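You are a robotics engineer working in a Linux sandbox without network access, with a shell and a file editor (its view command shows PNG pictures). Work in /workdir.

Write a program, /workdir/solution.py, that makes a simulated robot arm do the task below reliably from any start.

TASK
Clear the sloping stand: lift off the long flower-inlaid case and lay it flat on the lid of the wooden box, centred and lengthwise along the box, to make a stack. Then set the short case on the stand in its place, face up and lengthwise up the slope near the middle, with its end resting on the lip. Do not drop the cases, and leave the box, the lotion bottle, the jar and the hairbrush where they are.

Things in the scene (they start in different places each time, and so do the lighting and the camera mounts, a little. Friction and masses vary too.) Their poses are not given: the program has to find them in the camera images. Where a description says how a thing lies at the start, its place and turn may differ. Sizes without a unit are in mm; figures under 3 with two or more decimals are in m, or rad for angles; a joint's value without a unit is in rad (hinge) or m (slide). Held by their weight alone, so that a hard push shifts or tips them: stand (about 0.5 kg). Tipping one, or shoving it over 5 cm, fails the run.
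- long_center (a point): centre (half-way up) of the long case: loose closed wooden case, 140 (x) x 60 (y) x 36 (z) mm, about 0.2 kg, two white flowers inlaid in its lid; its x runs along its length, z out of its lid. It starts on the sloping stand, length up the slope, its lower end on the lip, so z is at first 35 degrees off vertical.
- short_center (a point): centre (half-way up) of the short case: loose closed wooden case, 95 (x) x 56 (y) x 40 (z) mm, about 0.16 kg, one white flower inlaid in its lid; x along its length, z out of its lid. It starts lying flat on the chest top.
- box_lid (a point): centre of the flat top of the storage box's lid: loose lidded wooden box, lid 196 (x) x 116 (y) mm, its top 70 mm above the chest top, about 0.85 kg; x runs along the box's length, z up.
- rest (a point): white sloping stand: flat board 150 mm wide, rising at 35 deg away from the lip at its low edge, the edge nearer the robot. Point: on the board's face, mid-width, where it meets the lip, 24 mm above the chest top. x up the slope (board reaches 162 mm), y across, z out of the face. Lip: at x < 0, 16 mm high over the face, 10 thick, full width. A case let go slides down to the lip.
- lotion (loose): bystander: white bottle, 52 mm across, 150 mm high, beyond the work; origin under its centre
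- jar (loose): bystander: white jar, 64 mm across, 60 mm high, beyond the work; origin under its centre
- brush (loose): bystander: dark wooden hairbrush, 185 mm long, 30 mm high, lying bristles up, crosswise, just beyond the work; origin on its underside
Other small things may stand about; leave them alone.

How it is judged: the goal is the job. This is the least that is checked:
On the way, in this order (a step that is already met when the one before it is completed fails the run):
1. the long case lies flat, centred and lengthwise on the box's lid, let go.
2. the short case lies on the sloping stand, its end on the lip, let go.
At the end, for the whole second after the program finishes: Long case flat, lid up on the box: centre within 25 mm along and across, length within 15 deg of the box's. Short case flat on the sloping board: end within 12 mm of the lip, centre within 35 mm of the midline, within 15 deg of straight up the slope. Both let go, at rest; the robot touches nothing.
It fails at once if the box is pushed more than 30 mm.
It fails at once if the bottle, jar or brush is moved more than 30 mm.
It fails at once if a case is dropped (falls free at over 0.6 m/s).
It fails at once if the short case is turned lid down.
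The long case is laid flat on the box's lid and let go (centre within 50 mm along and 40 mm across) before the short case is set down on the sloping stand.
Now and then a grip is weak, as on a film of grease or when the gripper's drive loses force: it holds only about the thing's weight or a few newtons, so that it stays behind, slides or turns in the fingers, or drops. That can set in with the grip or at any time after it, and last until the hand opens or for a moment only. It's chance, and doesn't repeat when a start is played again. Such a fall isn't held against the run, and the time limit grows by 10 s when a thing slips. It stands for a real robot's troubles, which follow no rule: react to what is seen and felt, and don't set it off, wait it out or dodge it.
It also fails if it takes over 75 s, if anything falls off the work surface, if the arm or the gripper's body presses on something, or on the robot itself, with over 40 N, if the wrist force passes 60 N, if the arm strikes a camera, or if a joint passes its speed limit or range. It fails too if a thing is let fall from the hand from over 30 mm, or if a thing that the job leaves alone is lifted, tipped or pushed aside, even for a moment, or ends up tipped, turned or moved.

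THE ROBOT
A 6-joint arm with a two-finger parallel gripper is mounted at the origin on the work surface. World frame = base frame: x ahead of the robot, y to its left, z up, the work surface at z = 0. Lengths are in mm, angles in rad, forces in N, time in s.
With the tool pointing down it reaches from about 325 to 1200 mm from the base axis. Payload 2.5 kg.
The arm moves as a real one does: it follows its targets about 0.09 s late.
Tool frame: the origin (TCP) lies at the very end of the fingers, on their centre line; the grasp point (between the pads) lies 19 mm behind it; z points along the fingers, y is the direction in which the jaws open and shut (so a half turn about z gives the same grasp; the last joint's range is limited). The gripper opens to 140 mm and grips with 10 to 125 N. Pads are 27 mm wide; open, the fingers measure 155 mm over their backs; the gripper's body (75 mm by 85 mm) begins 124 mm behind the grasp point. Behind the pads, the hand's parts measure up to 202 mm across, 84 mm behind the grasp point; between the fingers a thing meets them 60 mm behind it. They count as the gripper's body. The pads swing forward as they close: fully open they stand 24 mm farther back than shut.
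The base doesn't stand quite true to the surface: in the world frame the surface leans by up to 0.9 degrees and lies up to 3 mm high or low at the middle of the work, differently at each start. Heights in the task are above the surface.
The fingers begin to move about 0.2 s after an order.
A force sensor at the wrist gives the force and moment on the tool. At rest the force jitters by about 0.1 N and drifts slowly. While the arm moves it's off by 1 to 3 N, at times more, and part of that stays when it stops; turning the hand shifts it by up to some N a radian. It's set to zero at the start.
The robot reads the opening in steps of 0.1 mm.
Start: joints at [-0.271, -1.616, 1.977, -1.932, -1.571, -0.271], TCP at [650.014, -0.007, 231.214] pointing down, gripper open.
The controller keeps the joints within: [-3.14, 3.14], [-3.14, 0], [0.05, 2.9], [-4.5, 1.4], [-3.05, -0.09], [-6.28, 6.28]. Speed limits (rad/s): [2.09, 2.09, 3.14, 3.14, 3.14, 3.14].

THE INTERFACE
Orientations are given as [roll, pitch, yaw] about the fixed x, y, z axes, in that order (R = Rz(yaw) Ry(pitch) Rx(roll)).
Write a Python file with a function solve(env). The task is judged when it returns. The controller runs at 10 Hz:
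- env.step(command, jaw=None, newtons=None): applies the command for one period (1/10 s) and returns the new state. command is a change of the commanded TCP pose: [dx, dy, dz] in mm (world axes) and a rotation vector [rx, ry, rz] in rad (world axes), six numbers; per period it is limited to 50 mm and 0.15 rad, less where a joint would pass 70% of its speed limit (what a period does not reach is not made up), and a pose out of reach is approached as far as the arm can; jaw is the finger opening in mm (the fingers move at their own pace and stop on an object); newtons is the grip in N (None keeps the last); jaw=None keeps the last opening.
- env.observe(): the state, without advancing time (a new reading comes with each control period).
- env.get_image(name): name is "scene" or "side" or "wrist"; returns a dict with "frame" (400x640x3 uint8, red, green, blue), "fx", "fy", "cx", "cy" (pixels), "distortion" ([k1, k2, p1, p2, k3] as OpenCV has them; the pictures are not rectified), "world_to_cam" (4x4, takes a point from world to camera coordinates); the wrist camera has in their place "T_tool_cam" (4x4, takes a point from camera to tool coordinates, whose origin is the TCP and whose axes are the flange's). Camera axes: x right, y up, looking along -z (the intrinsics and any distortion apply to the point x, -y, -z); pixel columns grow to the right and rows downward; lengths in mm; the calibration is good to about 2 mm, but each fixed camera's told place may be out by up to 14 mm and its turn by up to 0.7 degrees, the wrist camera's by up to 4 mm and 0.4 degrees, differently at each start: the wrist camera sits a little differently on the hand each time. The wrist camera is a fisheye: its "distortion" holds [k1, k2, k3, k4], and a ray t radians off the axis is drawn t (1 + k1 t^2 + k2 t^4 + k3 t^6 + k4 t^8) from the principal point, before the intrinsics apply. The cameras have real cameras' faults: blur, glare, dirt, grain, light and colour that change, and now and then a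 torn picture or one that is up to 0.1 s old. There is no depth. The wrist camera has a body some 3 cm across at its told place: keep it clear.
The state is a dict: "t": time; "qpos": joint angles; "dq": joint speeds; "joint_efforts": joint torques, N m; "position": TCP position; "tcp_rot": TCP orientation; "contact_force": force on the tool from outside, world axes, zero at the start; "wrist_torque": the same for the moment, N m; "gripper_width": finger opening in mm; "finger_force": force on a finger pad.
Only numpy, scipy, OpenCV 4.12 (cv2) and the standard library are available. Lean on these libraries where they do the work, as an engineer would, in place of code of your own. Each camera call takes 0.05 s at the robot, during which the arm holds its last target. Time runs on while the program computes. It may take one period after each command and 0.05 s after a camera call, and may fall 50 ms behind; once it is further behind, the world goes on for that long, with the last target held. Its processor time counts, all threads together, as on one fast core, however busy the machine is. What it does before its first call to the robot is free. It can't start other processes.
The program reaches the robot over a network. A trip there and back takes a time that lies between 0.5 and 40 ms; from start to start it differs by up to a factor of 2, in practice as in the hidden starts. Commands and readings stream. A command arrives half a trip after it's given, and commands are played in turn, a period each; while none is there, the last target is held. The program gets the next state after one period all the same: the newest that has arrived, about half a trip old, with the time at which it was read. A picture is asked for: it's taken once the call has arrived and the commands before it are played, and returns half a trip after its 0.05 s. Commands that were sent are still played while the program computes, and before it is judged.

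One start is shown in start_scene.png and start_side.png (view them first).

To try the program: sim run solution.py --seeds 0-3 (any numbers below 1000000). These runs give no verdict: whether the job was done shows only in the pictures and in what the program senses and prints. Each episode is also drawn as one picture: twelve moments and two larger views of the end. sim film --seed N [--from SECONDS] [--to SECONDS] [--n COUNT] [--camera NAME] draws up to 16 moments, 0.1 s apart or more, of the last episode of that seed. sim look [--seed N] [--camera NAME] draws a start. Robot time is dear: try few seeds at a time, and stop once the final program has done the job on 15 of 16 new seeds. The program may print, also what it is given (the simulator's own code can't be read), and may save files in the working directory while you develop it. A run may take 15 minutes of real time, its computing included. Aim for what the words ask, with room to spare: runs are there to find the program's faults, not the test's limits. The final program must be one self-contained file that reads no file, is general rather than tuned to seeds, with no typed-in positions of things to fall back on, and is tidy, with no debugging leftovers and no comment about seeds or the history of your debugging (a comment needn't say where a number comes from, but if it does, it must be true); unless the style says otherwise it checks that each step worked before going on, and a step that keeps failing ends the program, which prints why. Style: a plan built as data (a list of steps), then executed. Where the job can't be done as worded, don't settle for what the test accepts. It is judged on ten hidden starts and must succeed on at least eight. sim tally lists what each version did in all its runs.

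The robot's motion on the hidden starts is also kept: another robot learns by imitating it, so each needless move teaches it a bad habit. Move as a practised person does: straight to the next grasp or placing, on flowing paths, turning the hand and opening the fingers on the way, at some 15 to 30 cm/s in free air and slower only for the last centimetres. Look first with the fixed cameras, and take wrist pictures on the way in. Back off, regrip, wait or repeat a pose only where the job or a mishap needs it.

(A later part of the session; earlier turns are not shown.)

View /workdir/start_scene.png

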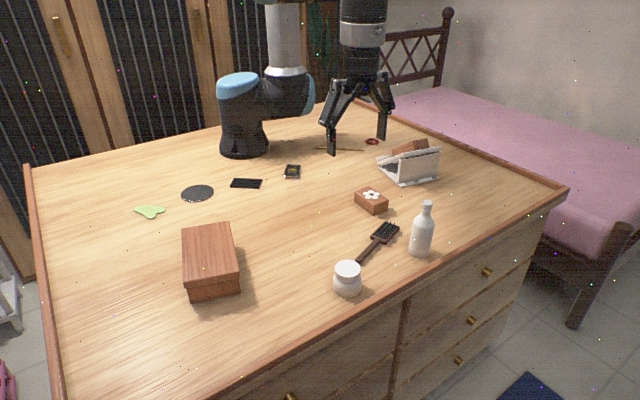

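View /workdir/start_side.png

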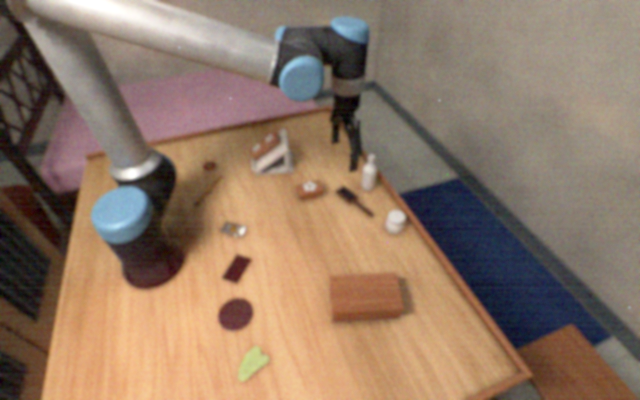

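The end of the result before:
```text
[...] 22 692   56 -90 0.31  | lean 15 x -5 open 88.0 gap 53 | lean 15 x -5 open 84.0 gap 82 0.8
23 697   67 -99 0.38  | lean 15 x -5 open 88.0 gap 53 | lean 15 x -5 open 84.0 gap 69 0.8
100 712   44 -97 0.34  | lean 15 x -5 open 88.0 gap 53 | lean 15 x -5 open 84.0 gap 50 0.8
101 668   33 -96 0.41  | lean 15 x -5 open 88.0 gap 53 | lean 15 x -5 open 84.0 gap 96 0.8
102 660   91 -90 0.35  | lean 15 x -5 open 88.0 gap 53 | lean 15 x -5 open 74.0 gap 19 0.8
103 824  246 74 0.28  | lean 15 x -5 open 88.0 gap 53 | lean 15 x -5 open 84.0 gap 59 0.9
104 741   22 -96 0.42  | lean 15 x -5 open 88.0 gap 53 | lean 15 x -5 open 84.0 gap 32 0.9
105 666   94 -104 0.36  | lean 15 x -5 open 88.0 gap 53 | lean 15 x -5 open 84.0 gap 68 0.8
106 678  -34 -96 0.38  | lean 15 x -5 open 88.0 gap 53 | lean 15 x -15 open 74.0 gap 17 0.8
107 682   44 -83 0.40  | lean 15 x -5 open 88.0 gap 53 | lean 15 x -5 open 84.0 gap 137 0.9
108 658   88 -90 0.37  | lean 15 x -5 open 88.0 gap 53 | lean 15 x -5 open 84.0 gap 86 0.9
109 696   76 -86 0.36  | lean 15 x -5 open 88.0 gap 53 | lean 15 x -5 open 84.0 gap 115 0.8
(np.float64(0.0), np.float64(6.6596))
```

```bash
cd /workdir; sed -n '1,50p;125,275p' solution.py; awk 'length>100{print FNR": "length}' solution.py; python3 - <<'E'
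import ast,re
s=open('/workdir/solution.py').read()
for n in ast.walk(ast.parse(s)):
    names=[n.name] if isinstance(n,(ast.FunctionDef,ast.ClassDef)) else [t.id for t in n.targets if isinstance(t,ast.Name)] if isinstance(n,ast.Assign) else []
    for k in names:
        if len(re.findall(r'\b'+k+r'\b',s))<2: print('unused',k)
E
```

```bash
cd /workdir; sim run solution.py --seeds 500-507 | sed 's/(forces.*limit)//' | grep -v printed
```

```text
"""Stack the long case on the box, then set the short case on the sloping stand.

Things are found by matching edge models of their known shapes to the pictures: first over the
whole chest top with the fixed cameras, then finely with the wrist camera on the way in.
Lengths are in mm and angles in rad; poses are 4x4 matrices, in the world frame unless said.
"""
import itertools
from collections import Counter, namedtuple

import cv2
import numpy as np
from scipy import ndimage
from scipy.interpolate import BPoly
from scipy.linalg import block_diag
from scipy.spatial.transform import Rotation

Step = namedtuple("Step", "action case support", defaults=(None, None))

PLAN = [
    Step("survey"),
    Step("pick", "long", "box"),
    Step("place", "long", "box"),
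    Step("pick", "short", "stand"),
    Step("place", "short", "stand"),
    Step("withdraw"),
]
TRIES = 4               # failures of one step that end the program

PERIOD = 0.1
CRUISE = 260            # mm/s in free air
ACCEL = 600             # mm/s^2
TURN_RATE = 0.9         # rad/s
CREEP = 10              # mm/s when feeling for a support
MARGIN = 25             # kept from things in passing
GRIP_FORCE = 24         # N
PINCH = 19              # of the grasp point behind the finger tips
TIP_HEIGHT = 9          # of the finger tips over the underside of a case
OPENING_SPARE = 28      # opening beyond a case's width
LIP_GAP = 4             # between a case's end and the lip as it is set down
REACH = (340, 820), (-480, 480)      # x and y limits of where a thing can be handled

cv2.setNumThreads(1)
inv, norm, rad = np.linalg.inv, np.linalg.norm, np.radians
X, Y, Z = np.eye(3)


# ------------------------------------------------------------------------------------- geometry

def pose(p=(0, 0, 0), roll=0.0, pitch=0.0, yaw=0.0):
    T = np.eye(4)
    return out


# --------------------------------------------------------------------------------------- shapes

def outline(blocks):
    corners = grid((-1, 1), (-1, 1), (-1, 1))
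    edges = [np.array([a, b]) for a, b in itertools.combinations(corners, 2) if (a != b).sum() == 1]
    return [apply(T, edge * half) for T, half in blocks for edge in edges]


def arc(centre, radius, start=0.0, end=2 * np.pi):
    a = np.linspace(start, end, 33)
    return centre + radius * np.c_[np.cos(a), np.sin(a), 0 * a]


def sample(lines, step):
    """Points spaced evenly along polylines, and the lines' directions there."""
    points, directions = [], []
    for line in lines:
        s = np.r_[0, np.cumsum(norm(np.diff(line, axis=0), axis=1))]
        n = int(round(s[-1] / step))
        at = (np.arange(n) + 0.5) * s[-1] / max(n, 1)
        a, b = (np.column_stack([np.interp(at + d, s, c) for c in line.T]) for d in (-0.5, 0.5))
        points.append((a + b) / 2)
        directions.append(b - a)
    return np.vstack(points), np.vstack(directions)


class Shape:
    """Solid blocks, and the lines that a camera sees on them, sampled coarsely and finely."""

    def __init__(self, blocks, lines, step):
        self.blocks = self.opaque = blocks
        self.lines = lines
        self.coarse, self.fine = sample(lines, step), sample(lines, step / 3)

    def stood(self, x, y, eye):
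        return pose((x, y, 0))


class Turned(Shape):
    """A round upright thing, from its (radius, height) profile; its x is kept towards the eye."""

    def __init__(self, profile):
        r, z = np.array(profile, float).T
        lines = [np.c_[0 * r, side * r, z] for side in (-1, 1)]
        lines += [arc(z[-1] * Z, r[-1]), arc(z[0] * Z, r[0], -np.pi / 2, np.pi / 2)]
        blocks = [block((-a, a), (-a, a), (low, high)) for a, low, high in zip(r, z, z[1:])]
        super().__init__(blocks, lines, 10)
        self.opaque = []

    def stood(self, x, y, eye):
        return pose((x, y, 0), yaw=np.arctan2(eye[1] - y, eye[0] - x))


class Case(Shape):
    """A case about its centre, with five-petalled flowers on its lid."""

    def __init__(self, size, flower_xs, radius):
        self.half = np.array(size) / 2
        blocks = [(np.eye(4), self.half)]
        centres = [np.array([x, 0, self.half[2] + 0.3]) for x in flower_xs]
        self.flower_centres, self.flower_radius = centres, radius
        flowers = [arc(c, 0.3 * radius) for c in centres]
        for c, a in itertools.product(centres, np.arange(5) * 0.4 * np.pi):
            petal = c + 0.625 * radius * np.array([np.cos(a), np.sin(a), 0])
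            flowers.append(arc(petal, 0.375 * radius, a - 1.7, a + 1.7))
        super().__init__(blocks, outline(blocks) + flowers, 12)
        self.flowers = Shape(blocks, flowers, 12)
        self.rough = Shape(blocks, outline(blocks) + [arc(c, 0.88 * radius) for c in centres], 13)
        self.surface = grid(np.linspace(-1, 1, 7), (-1, 0, 1), (-1, 1)) * self.half


FACES = {"box": pose((0, 0, 70)), "stand": pose((0, 0, 24), pitch=-rad(35))}   # in their frames
LONG_ON_STAND = FACES["stand"] @ pose((70, 0, 18))
BOX_BLOCKS = [block((-98, 98), (-58, 58), (54, 70)), block((-95, 95), (-55, 55), (0, 54))]
STAND_BLOCKS = [block((-10, 162), (-75, 75), (-11, 0), FACES["stand"]),        # board
                block((-10, 0), (-75, 75), (0, 16), FACES["stand"]),           # lip
                block((-12, 152), (-75, 75), (0, 3)),                          # foot
                block((122, 134), (-75, 75), (3, 96))]                         # prop
BRUSH_BLOCKS = [block((-41, 41), (-25, 25), (0, 15)), block((41, 144), (-8, 8), (0, 13))]
BRISTLES = block((-33, 33), (-18, 18), (15, 30))
LOW_CLUTTER = block((-1500, 1500), (-1500, 1500), (-100, 30))                  # up to the brush

# What the wrist camera is fitted to, and what the fixed cameras are searched for.
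SHAPES = {
    "long": Case((140, 60, 36), (-35, 35), 19.8),
    "short": Case((95, 56, 40), (0,), 24.5),
    "box": Shape(BOX_BLOCKS, outline([block((-97.5, 97.5), (-57.5, 57.5), (70, 70))]), 15),
    "stand": Shape(STAND_BLOCKS, outline(STAND_BLOCKS), 22),
    "bottle": Turned([(26, 0), (26, 95), (12, 118), (12, 150)]),
    "jar": Turned([(32, 0), (32, 40), (30, 60)]),
    "brush": Shape(BRUSH_BLOCKS + [BRISTLES], outline(BRUSH_BLOCKS), 14),
}
LOADED_STAND = Shape(
    STAND_BLOCKS + placed(LONG_ON_STAND, SHAPES["long"].blocks),
    outline(STAND_BLOCKS) + [apply(LONG_ON_STAND, line) for line in SHAPES["long"].rough.lines], 24)


def stances(yaws_deg, base=np.eye(4)):
    return [base @ pose(yaw=rad(a)) for a in yaws_deg]


HALF_TURN = range(-90, 90, 10)
SURVEY = [
    ("box", Shape(BOX_BLOCKS, outline(BOX_BLOCKS), 22), stances(HALF_TURN), REACH),
    ("stand", LOADED_STAND, stances(range(-56, 57, 8)), ((240, 720), REACH[1])),
    ("short", SHAPES["short"].rough, stances(HALF_TURN, pose(20 * Z)), REACH),
    ("bottle", SHAPES["bottle"], stances([0]), ((340, 940), REACH[1])),
    ("jar", SHAPES["jar"], stances([0]), ((340, 940), REACH[1])),
    ("brush", SHAPES["brush"], stances([*range(-126, -53, 8), *range(54, 127, 8)]), REACH),
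]
BYSTANDERS = "bottle", "jar", "brush"


def leaning_stances():
    """Ways in which a fallen case may lie lid up on or against other things."""
    bases = [pose(z * Z) for z in (40, 60)]
    for tilt, ways, heights in ((17, 6, (30, 60, 95)), (35, 12, (45, 85))):
        for z, a in itertools.product(heights, np.linspace(0, 2 * np.pi, ways, endpoint=False)):
            bases.append(moved(pose(z * Z), turn=rad(tilt) * (np.cos(a) * Y + np.sin(a) * X)))
    return np.array([T for base in bases for T in stances(range(-90, 90, 8), base)])


LEANING = leaning_stances()


def hand_blocks(opening):
    """What the gripper hides, in the tool frame: the two pads first, then links and body."""
    w = opening / 2
    swing = np.arcsin((w - 5) / 100)
    back = 100 * (1 - np.cos(swing))
    pads = [block((-13.5, 13.5), (side * w, side * (w + 7.5)), (-65 - back, -back))
            for side in (-1, 1)]
    links = [block((-16, 16), (-side * 4, side * 38), (0, 98),
                   pose((0, side * 13, -165), roll=-side * swing)) for side in (-1, 1)]
    return pads + links + [block((-31, 31), (-43, 43), (-230, -176))]


def hand_points(opening):
    """Points over the outside of the gripper and its camera, in the tool frame."""
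    w = opening / 2
    profile = [(14, w + 8, -4), (14, w + 8, -25), (14, w + 10, -48), (14, w + 22, -68),
               (16, w + 34, -85), (18, w + 33, -108), (20, w + 20, -130), (38, 43, -145)]
    signs = grid((-1, 0, 1), (-1, 1), [1])
    return np.vstack([signs * p for p in profile] + [grid((50, 88), (0, 40), [-205])])


# --------------------------------------------------------------------------------------- vision
```

```text
seed 500: ran (18.72 s, 0.97 s of it while the program computed)
  peaks : {'wrist_N': 16.54, 'joint_speed': 0.28}
    Done: the long case is on the box and the short case on the stand
seed 501: ran (19.42 s, 0.86 s of it while the program computed)
  peaks : {'wrist_N': 14.35, 'joint_speed': 0.39}
    Done: the long case is on the box and the short case on the stand
seed 502: ran (17.55 s, 0.98 s of it while the program computed)
  peaks : {'wrist_N': 6.81, 'joint_speed': 0.32}
    Done: the long case is on the box and the short case on the stand
seed 503: ran (21.09 s, 0.98 s of it while the program computed)
  peaks : {'wrist_N': 8.48, 'joint_speed': 0.27}
    place: the long case has shifted in the fingers; recovering
    Done: the long case is on the box and the short case on the stand
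seed 504: ran (17.88 s, 0.9 s of it while the program computed)
  peaks : {'wrist_N': 27.02, 'joint_speed': 0.33}
    Done: the long case is on the box and the short case on the stand
seed 505: ran (18.59 s, 1.76 s of it while the program computed)
  peaks : {'wrist_N': 22.14, 'joint_speed': 0.28}
    Done: the long case is on the box and the short case on the stand
seed 506: ran (19.76 s, 0.88 s of it while the program computed)
  peaks : {'wrist_N': 20.15, 'joint_speed': 0.41}
    Done: the long case is on the box and the short case on the stand
seed 507: ran (19.89 s, 0.98 s of it while the program computed)
  peaks : {'wrist_N': 31.63, 'joint_speed': 0.46}
    Done: the long case is on the box and the short case on the stand
seed 500 drawn, picture: /workdir/pics/film_65_500.png
seed 501 drawn, picture: /workdir/pics/film_65_501.png
seed 502 drawn, picture: /workdir/pics/film_65_502.png
seed 503 drawn, picture: /workdir/pics/film_65_503.png
seed 504 drawn, picture: /workdir/pics/film_65_504.png
seed 505 drawn, picture: /workdir/pics/film_65_505.png
seed 506 drawn, picture: /workdir/pics/film_65_506.png
seed 507 drawn, picture: /workdir/pics/film_65_507.png
8 run
```

```bash
cd /workdir; sim run solution.py --seeds 508-515 | sed 's/(forces.*limit)//' | grep -v -e printed -e drawn; python3 - <<'E'
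import cv2,glob,numpy as np
for k,r in enumerate((range(500,508),range(508,516))):
    o=[]
    for s in r:
        f=cv2.imread(sorted(glob.glob(f'/workdir/pics/film_*_{s}.png'))[-1])
        a=np.vstack([cv2.resize(x[70:200,30:270],(300,162)) for x in (f[:225,:300],f[450:675,900:])]); a=cv2.resize(a,(300,330))
        t=np.hstack([a,cv2.resize(f[675:,120:480],(264,330)),cv2.resize(f[675:,760:1150],(286,330))]); cv2.putText(t,str(s),(305,25),0,.8,(0,255,0),2); o.append(t)
    cv2.imwrite(f'/workdir/pics/end{k}.png',np.vstack([np.hstack(o[i:i+2]) for i in range(0,8,2)]))
E
```

View /workdir/pics/end0.png

View /workdir/pics/end1.png

```text
seed 508: ran (20.59 s, 0.88 s of it while the program computed)
  peaks : {'wrist_N': 16.01, 'joint_speed': 0.39}
    Done: the long case is on the box and the short case on the stand
seed 509: ran (17.87 s, 0.96 s of it while the program computed)
  peaks : {'wrist_N': 18.93, 'joint_speed': 0.29}
    Done: the long case is on the box and the short case on the stand
seed 510: ran (20.03 s, 0.89 s of it while the program computed)
  peaks : {'wrist_N': 20.27, 'joint_speed': 0.43}
    Done: the long case is on the box and the short case on the stand
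seed 511: ran (26.21 s, 1.48 s of it while the program computed)
  peaks : {'wrist_N': 14.11, 'joint_speed': 0.44}
    place: the grip on the short case has gone weak; recovering
    put_back: the short case was not felt to touch down; recovering
    put_back: the short case was not felt to touch down; recovering
    Done: the long case is on the box and the short case on the stand
seed 512: ran (18.02 s, 0.92 s of it while the program computed)
  peaks : {'wrist_N': 27.15, 'joint_speed': 0.3}
    Done: the long case is on the box and the short case on the stand
seed 513: ran (18.99 s, 0.95 s of it while the program computed)
  peaks : {'wrist_N': 13.51, 'joint_speed': 0.37}
    Done: the long case is on the box and the short case on the stand
seed 514: ran (19.24 s, 0.96 s of it while the program computed)
  peaks : {'wrist_N': 11.59, 'joint_speed': 0.27}
    Done: the long case is on the box and the short case on the stand
seed 515: ran (18.87 s, 1.03 s of it while the program computed)
  peaks : {'wrist_N': 18.08, 'joint_speed': 0.29}
    Done: the long case is on the box and the short case on the stand
8 run
```

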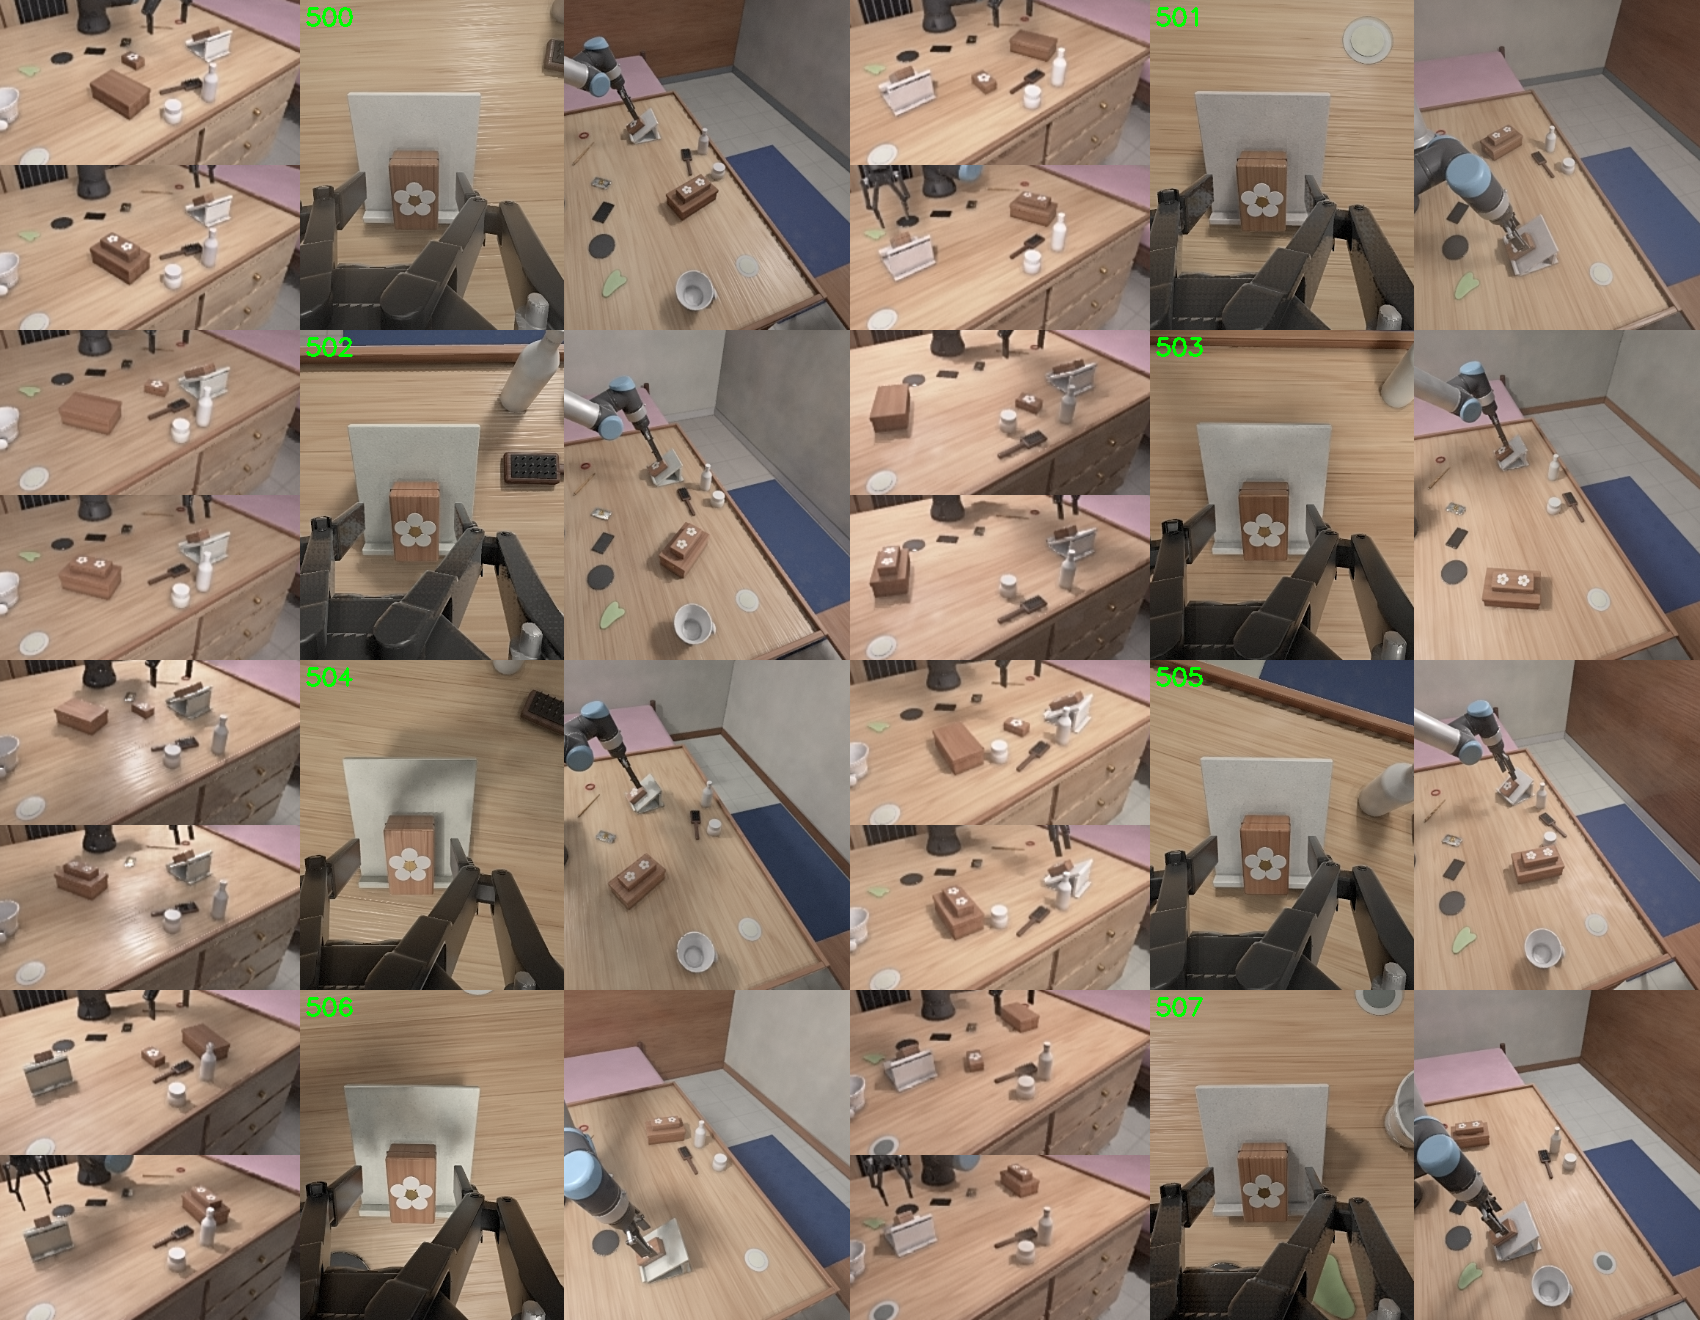

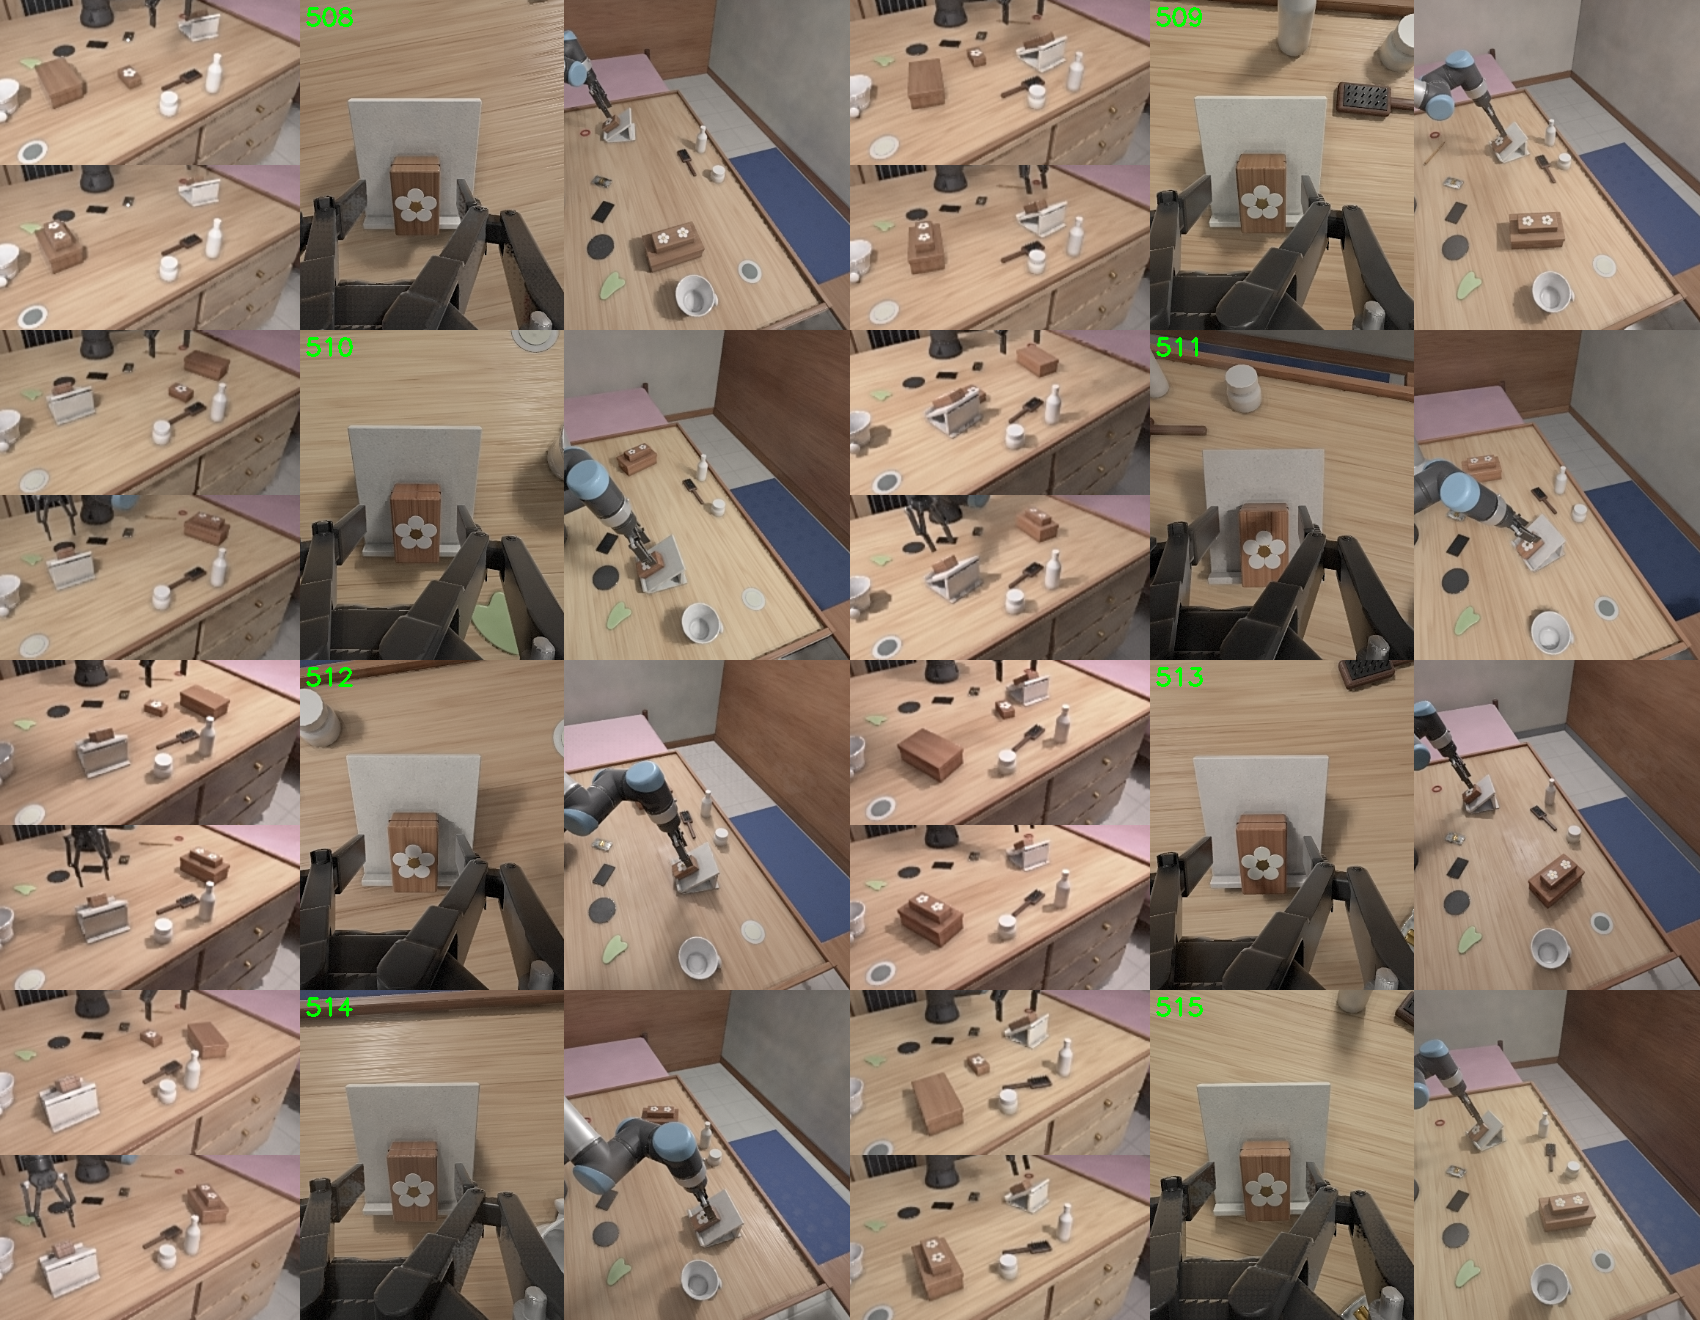

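```bash
cd /workdir; sim film --seed 511 --from 13 --to 20.5 --n 16 --camera wrist; sim film --seed 503 --from 3.5 --to 9.5 --n 12 --camera wrist; sim tally | tail -8; ls -t pics | head -2
```

```text
picture: /workdir/pics/part_0_511.png
picture: /workdir/pics/part_1_503.png
version 8, dev/run.py: 1 runs, on seeds 6; peak wrist force 6 N, highest fall 0 mm, largest shift of a thing to be left alone 0 mm
version 9, dev/run.py: 1 runs, on seeds 13; peak wrist force 42 N, highest fall 14 mm, largest shift of a thing to be left alone 0 mm
version 10, dev/run.py: 10 runs, on seeds 100-109; peak wrist force 49 N, highest fall 1 mm, largest shift of a thing to be left alone 0 mm
version 11, dev/run.py: 1 runs, on seeds 109; peak wrist force 5 N, highest fall 0 mm, largest shift of a thing to be left alone 0 mm
version 12, dev/run.py: 1 runs, on seeds 103; peak wrist force 12 N, highest fall 0 mm, largest shift of a thing to be left alone 0 mm
version 13, dev/run.py: 1 runs, on seeds 106; peak wrist force 7 N, highest fall 51 mm, largest shift of a thing to be left alone 0 mm
version 14, dev/run.py: 1 runs, on seeds 17; peak wrist force 8 N, highest fall 55 mm, largest shift of a thing to be left alone 0 mm
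version 15, solution.py as it stands: 16 runs, on seeds 500-515; peak wrist force 32 N, highest fall 0 mm, largest shift of a thing to be left alone 0 mm
part_1_503.png
part_0_511.png
```

View /workdir/pics/part_0_511.png

View /workdir/pics/part_1_503.png

```bash
cd /workdir; sim tally
```

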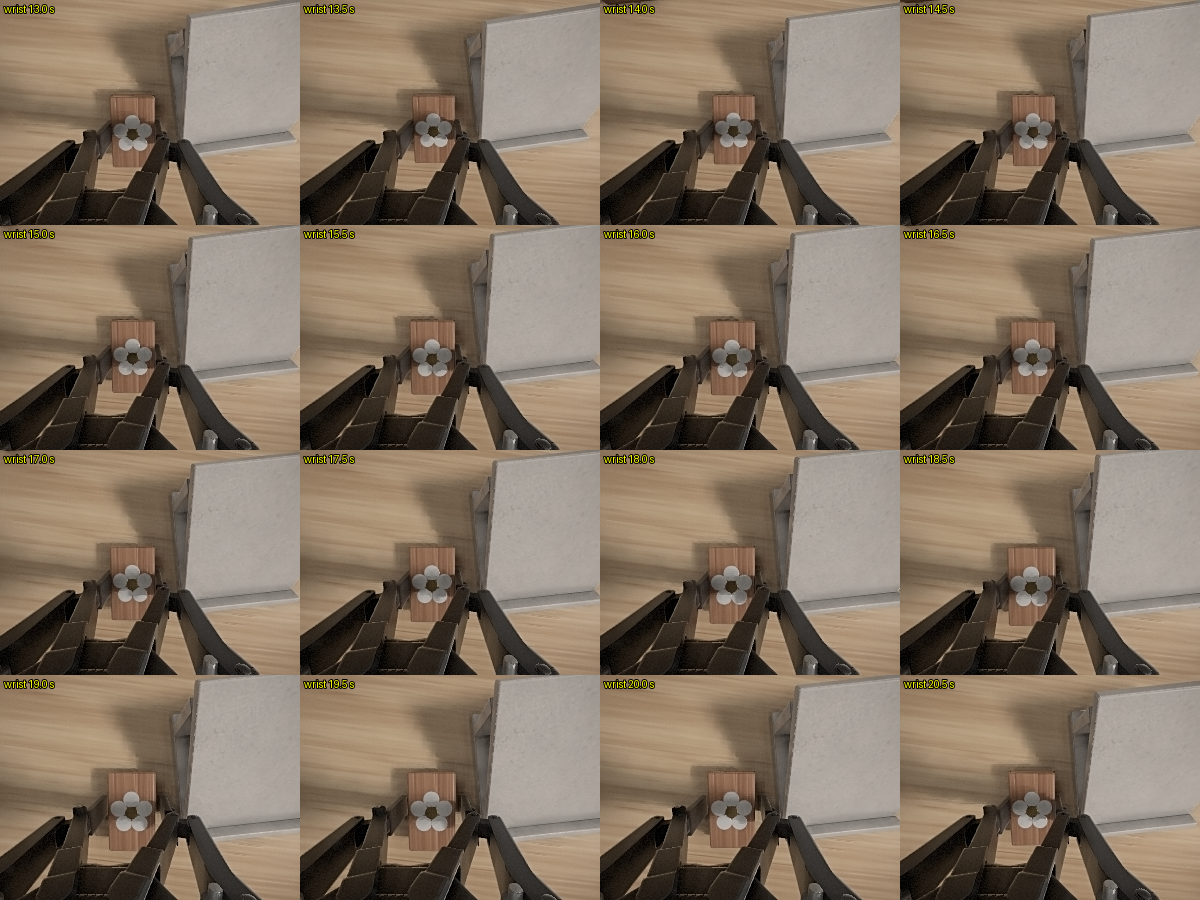

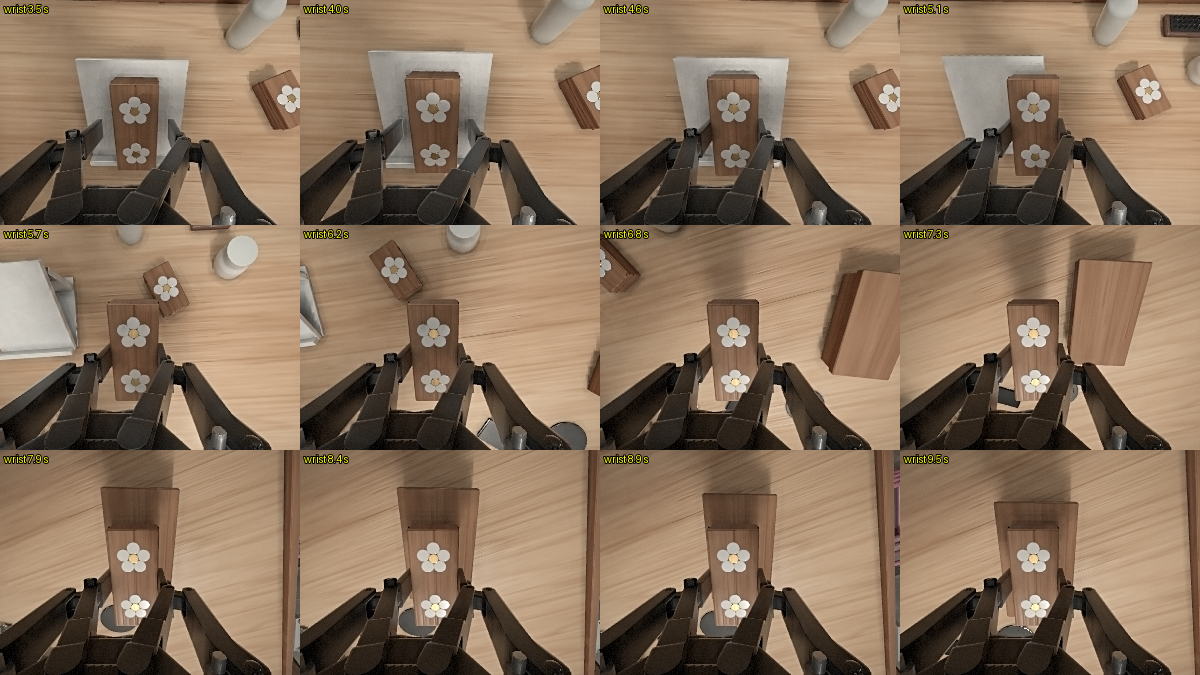

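```text
versions 1-3: 28 runs
version 4, dev/run.py: 2 runs, on seeds 15,21; peak wrist force 34 N, highest fall 1 mm, largest shift of a thing to be left alone 0 mm
version 5, dev/run.py: 8 runs, on seeds 0,2-3,5,8,11,16,19; peak wrist force 24 N, highest fall 0 mm, largest shift of a thing to be left alone 0 mm
version 6, dev/run.py: 2 runs, on seeds 3,8; peak wrist force 21 N, highest fall 0 mm, largest shift of a thing to be left alone 0 mm
version 7, dev/run.py: 1 runs, on seeds 2; peak wrist force 13 N, highest fall 60 mm, largest shift of a thing to be left alone 0 mm
version 8, dev/run.py: 1 runs, on seeds 6; peak wrist force 6 N, highest fall 0 mm, largest shift of a thing to be left alone 0 mm
version 9, dev/run.py: 1 runs, on seeds 13; peak wrist force 42 N, highest fall 14 mm, largest shift of a thing to be left alone 0 mm
version 10, dev/run.py: 10 runs, on seeds 100-109; peak wrist force 49 N, highest fall 1 mm, largest shift of a thing to be left alone 0 mm
version 11, dev/run.py: 1 runs, on seeds 109; peak wrist force 5 N, highest fall 0 mm, largest shift of a thing to be left alone 0 mm
version 12, dev/run.py: 1 runs, on seeds 103; peak wrist force 12 N, highest fall 0 mm, largest shift of a thing to be left alone 0 mm
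version 13, dev/run.py: 1 runs, on seeds 106; peak wrist force 7 N, highest fall 51 mm, largest shift of a thing to be left alone 0 mm
version 14, dev/run.py: 1 runs, on seeds 17; peak wrist force 8 N, highest fall 55 mm, largest shift of a thing to be left alone 0 mm
version 15, solution.py as it stands: 16 runs, on seeds 500-515; peak wrist force 32 N, highest fall 0 mm, largest shift of a thing to be left alone 0 mm
```

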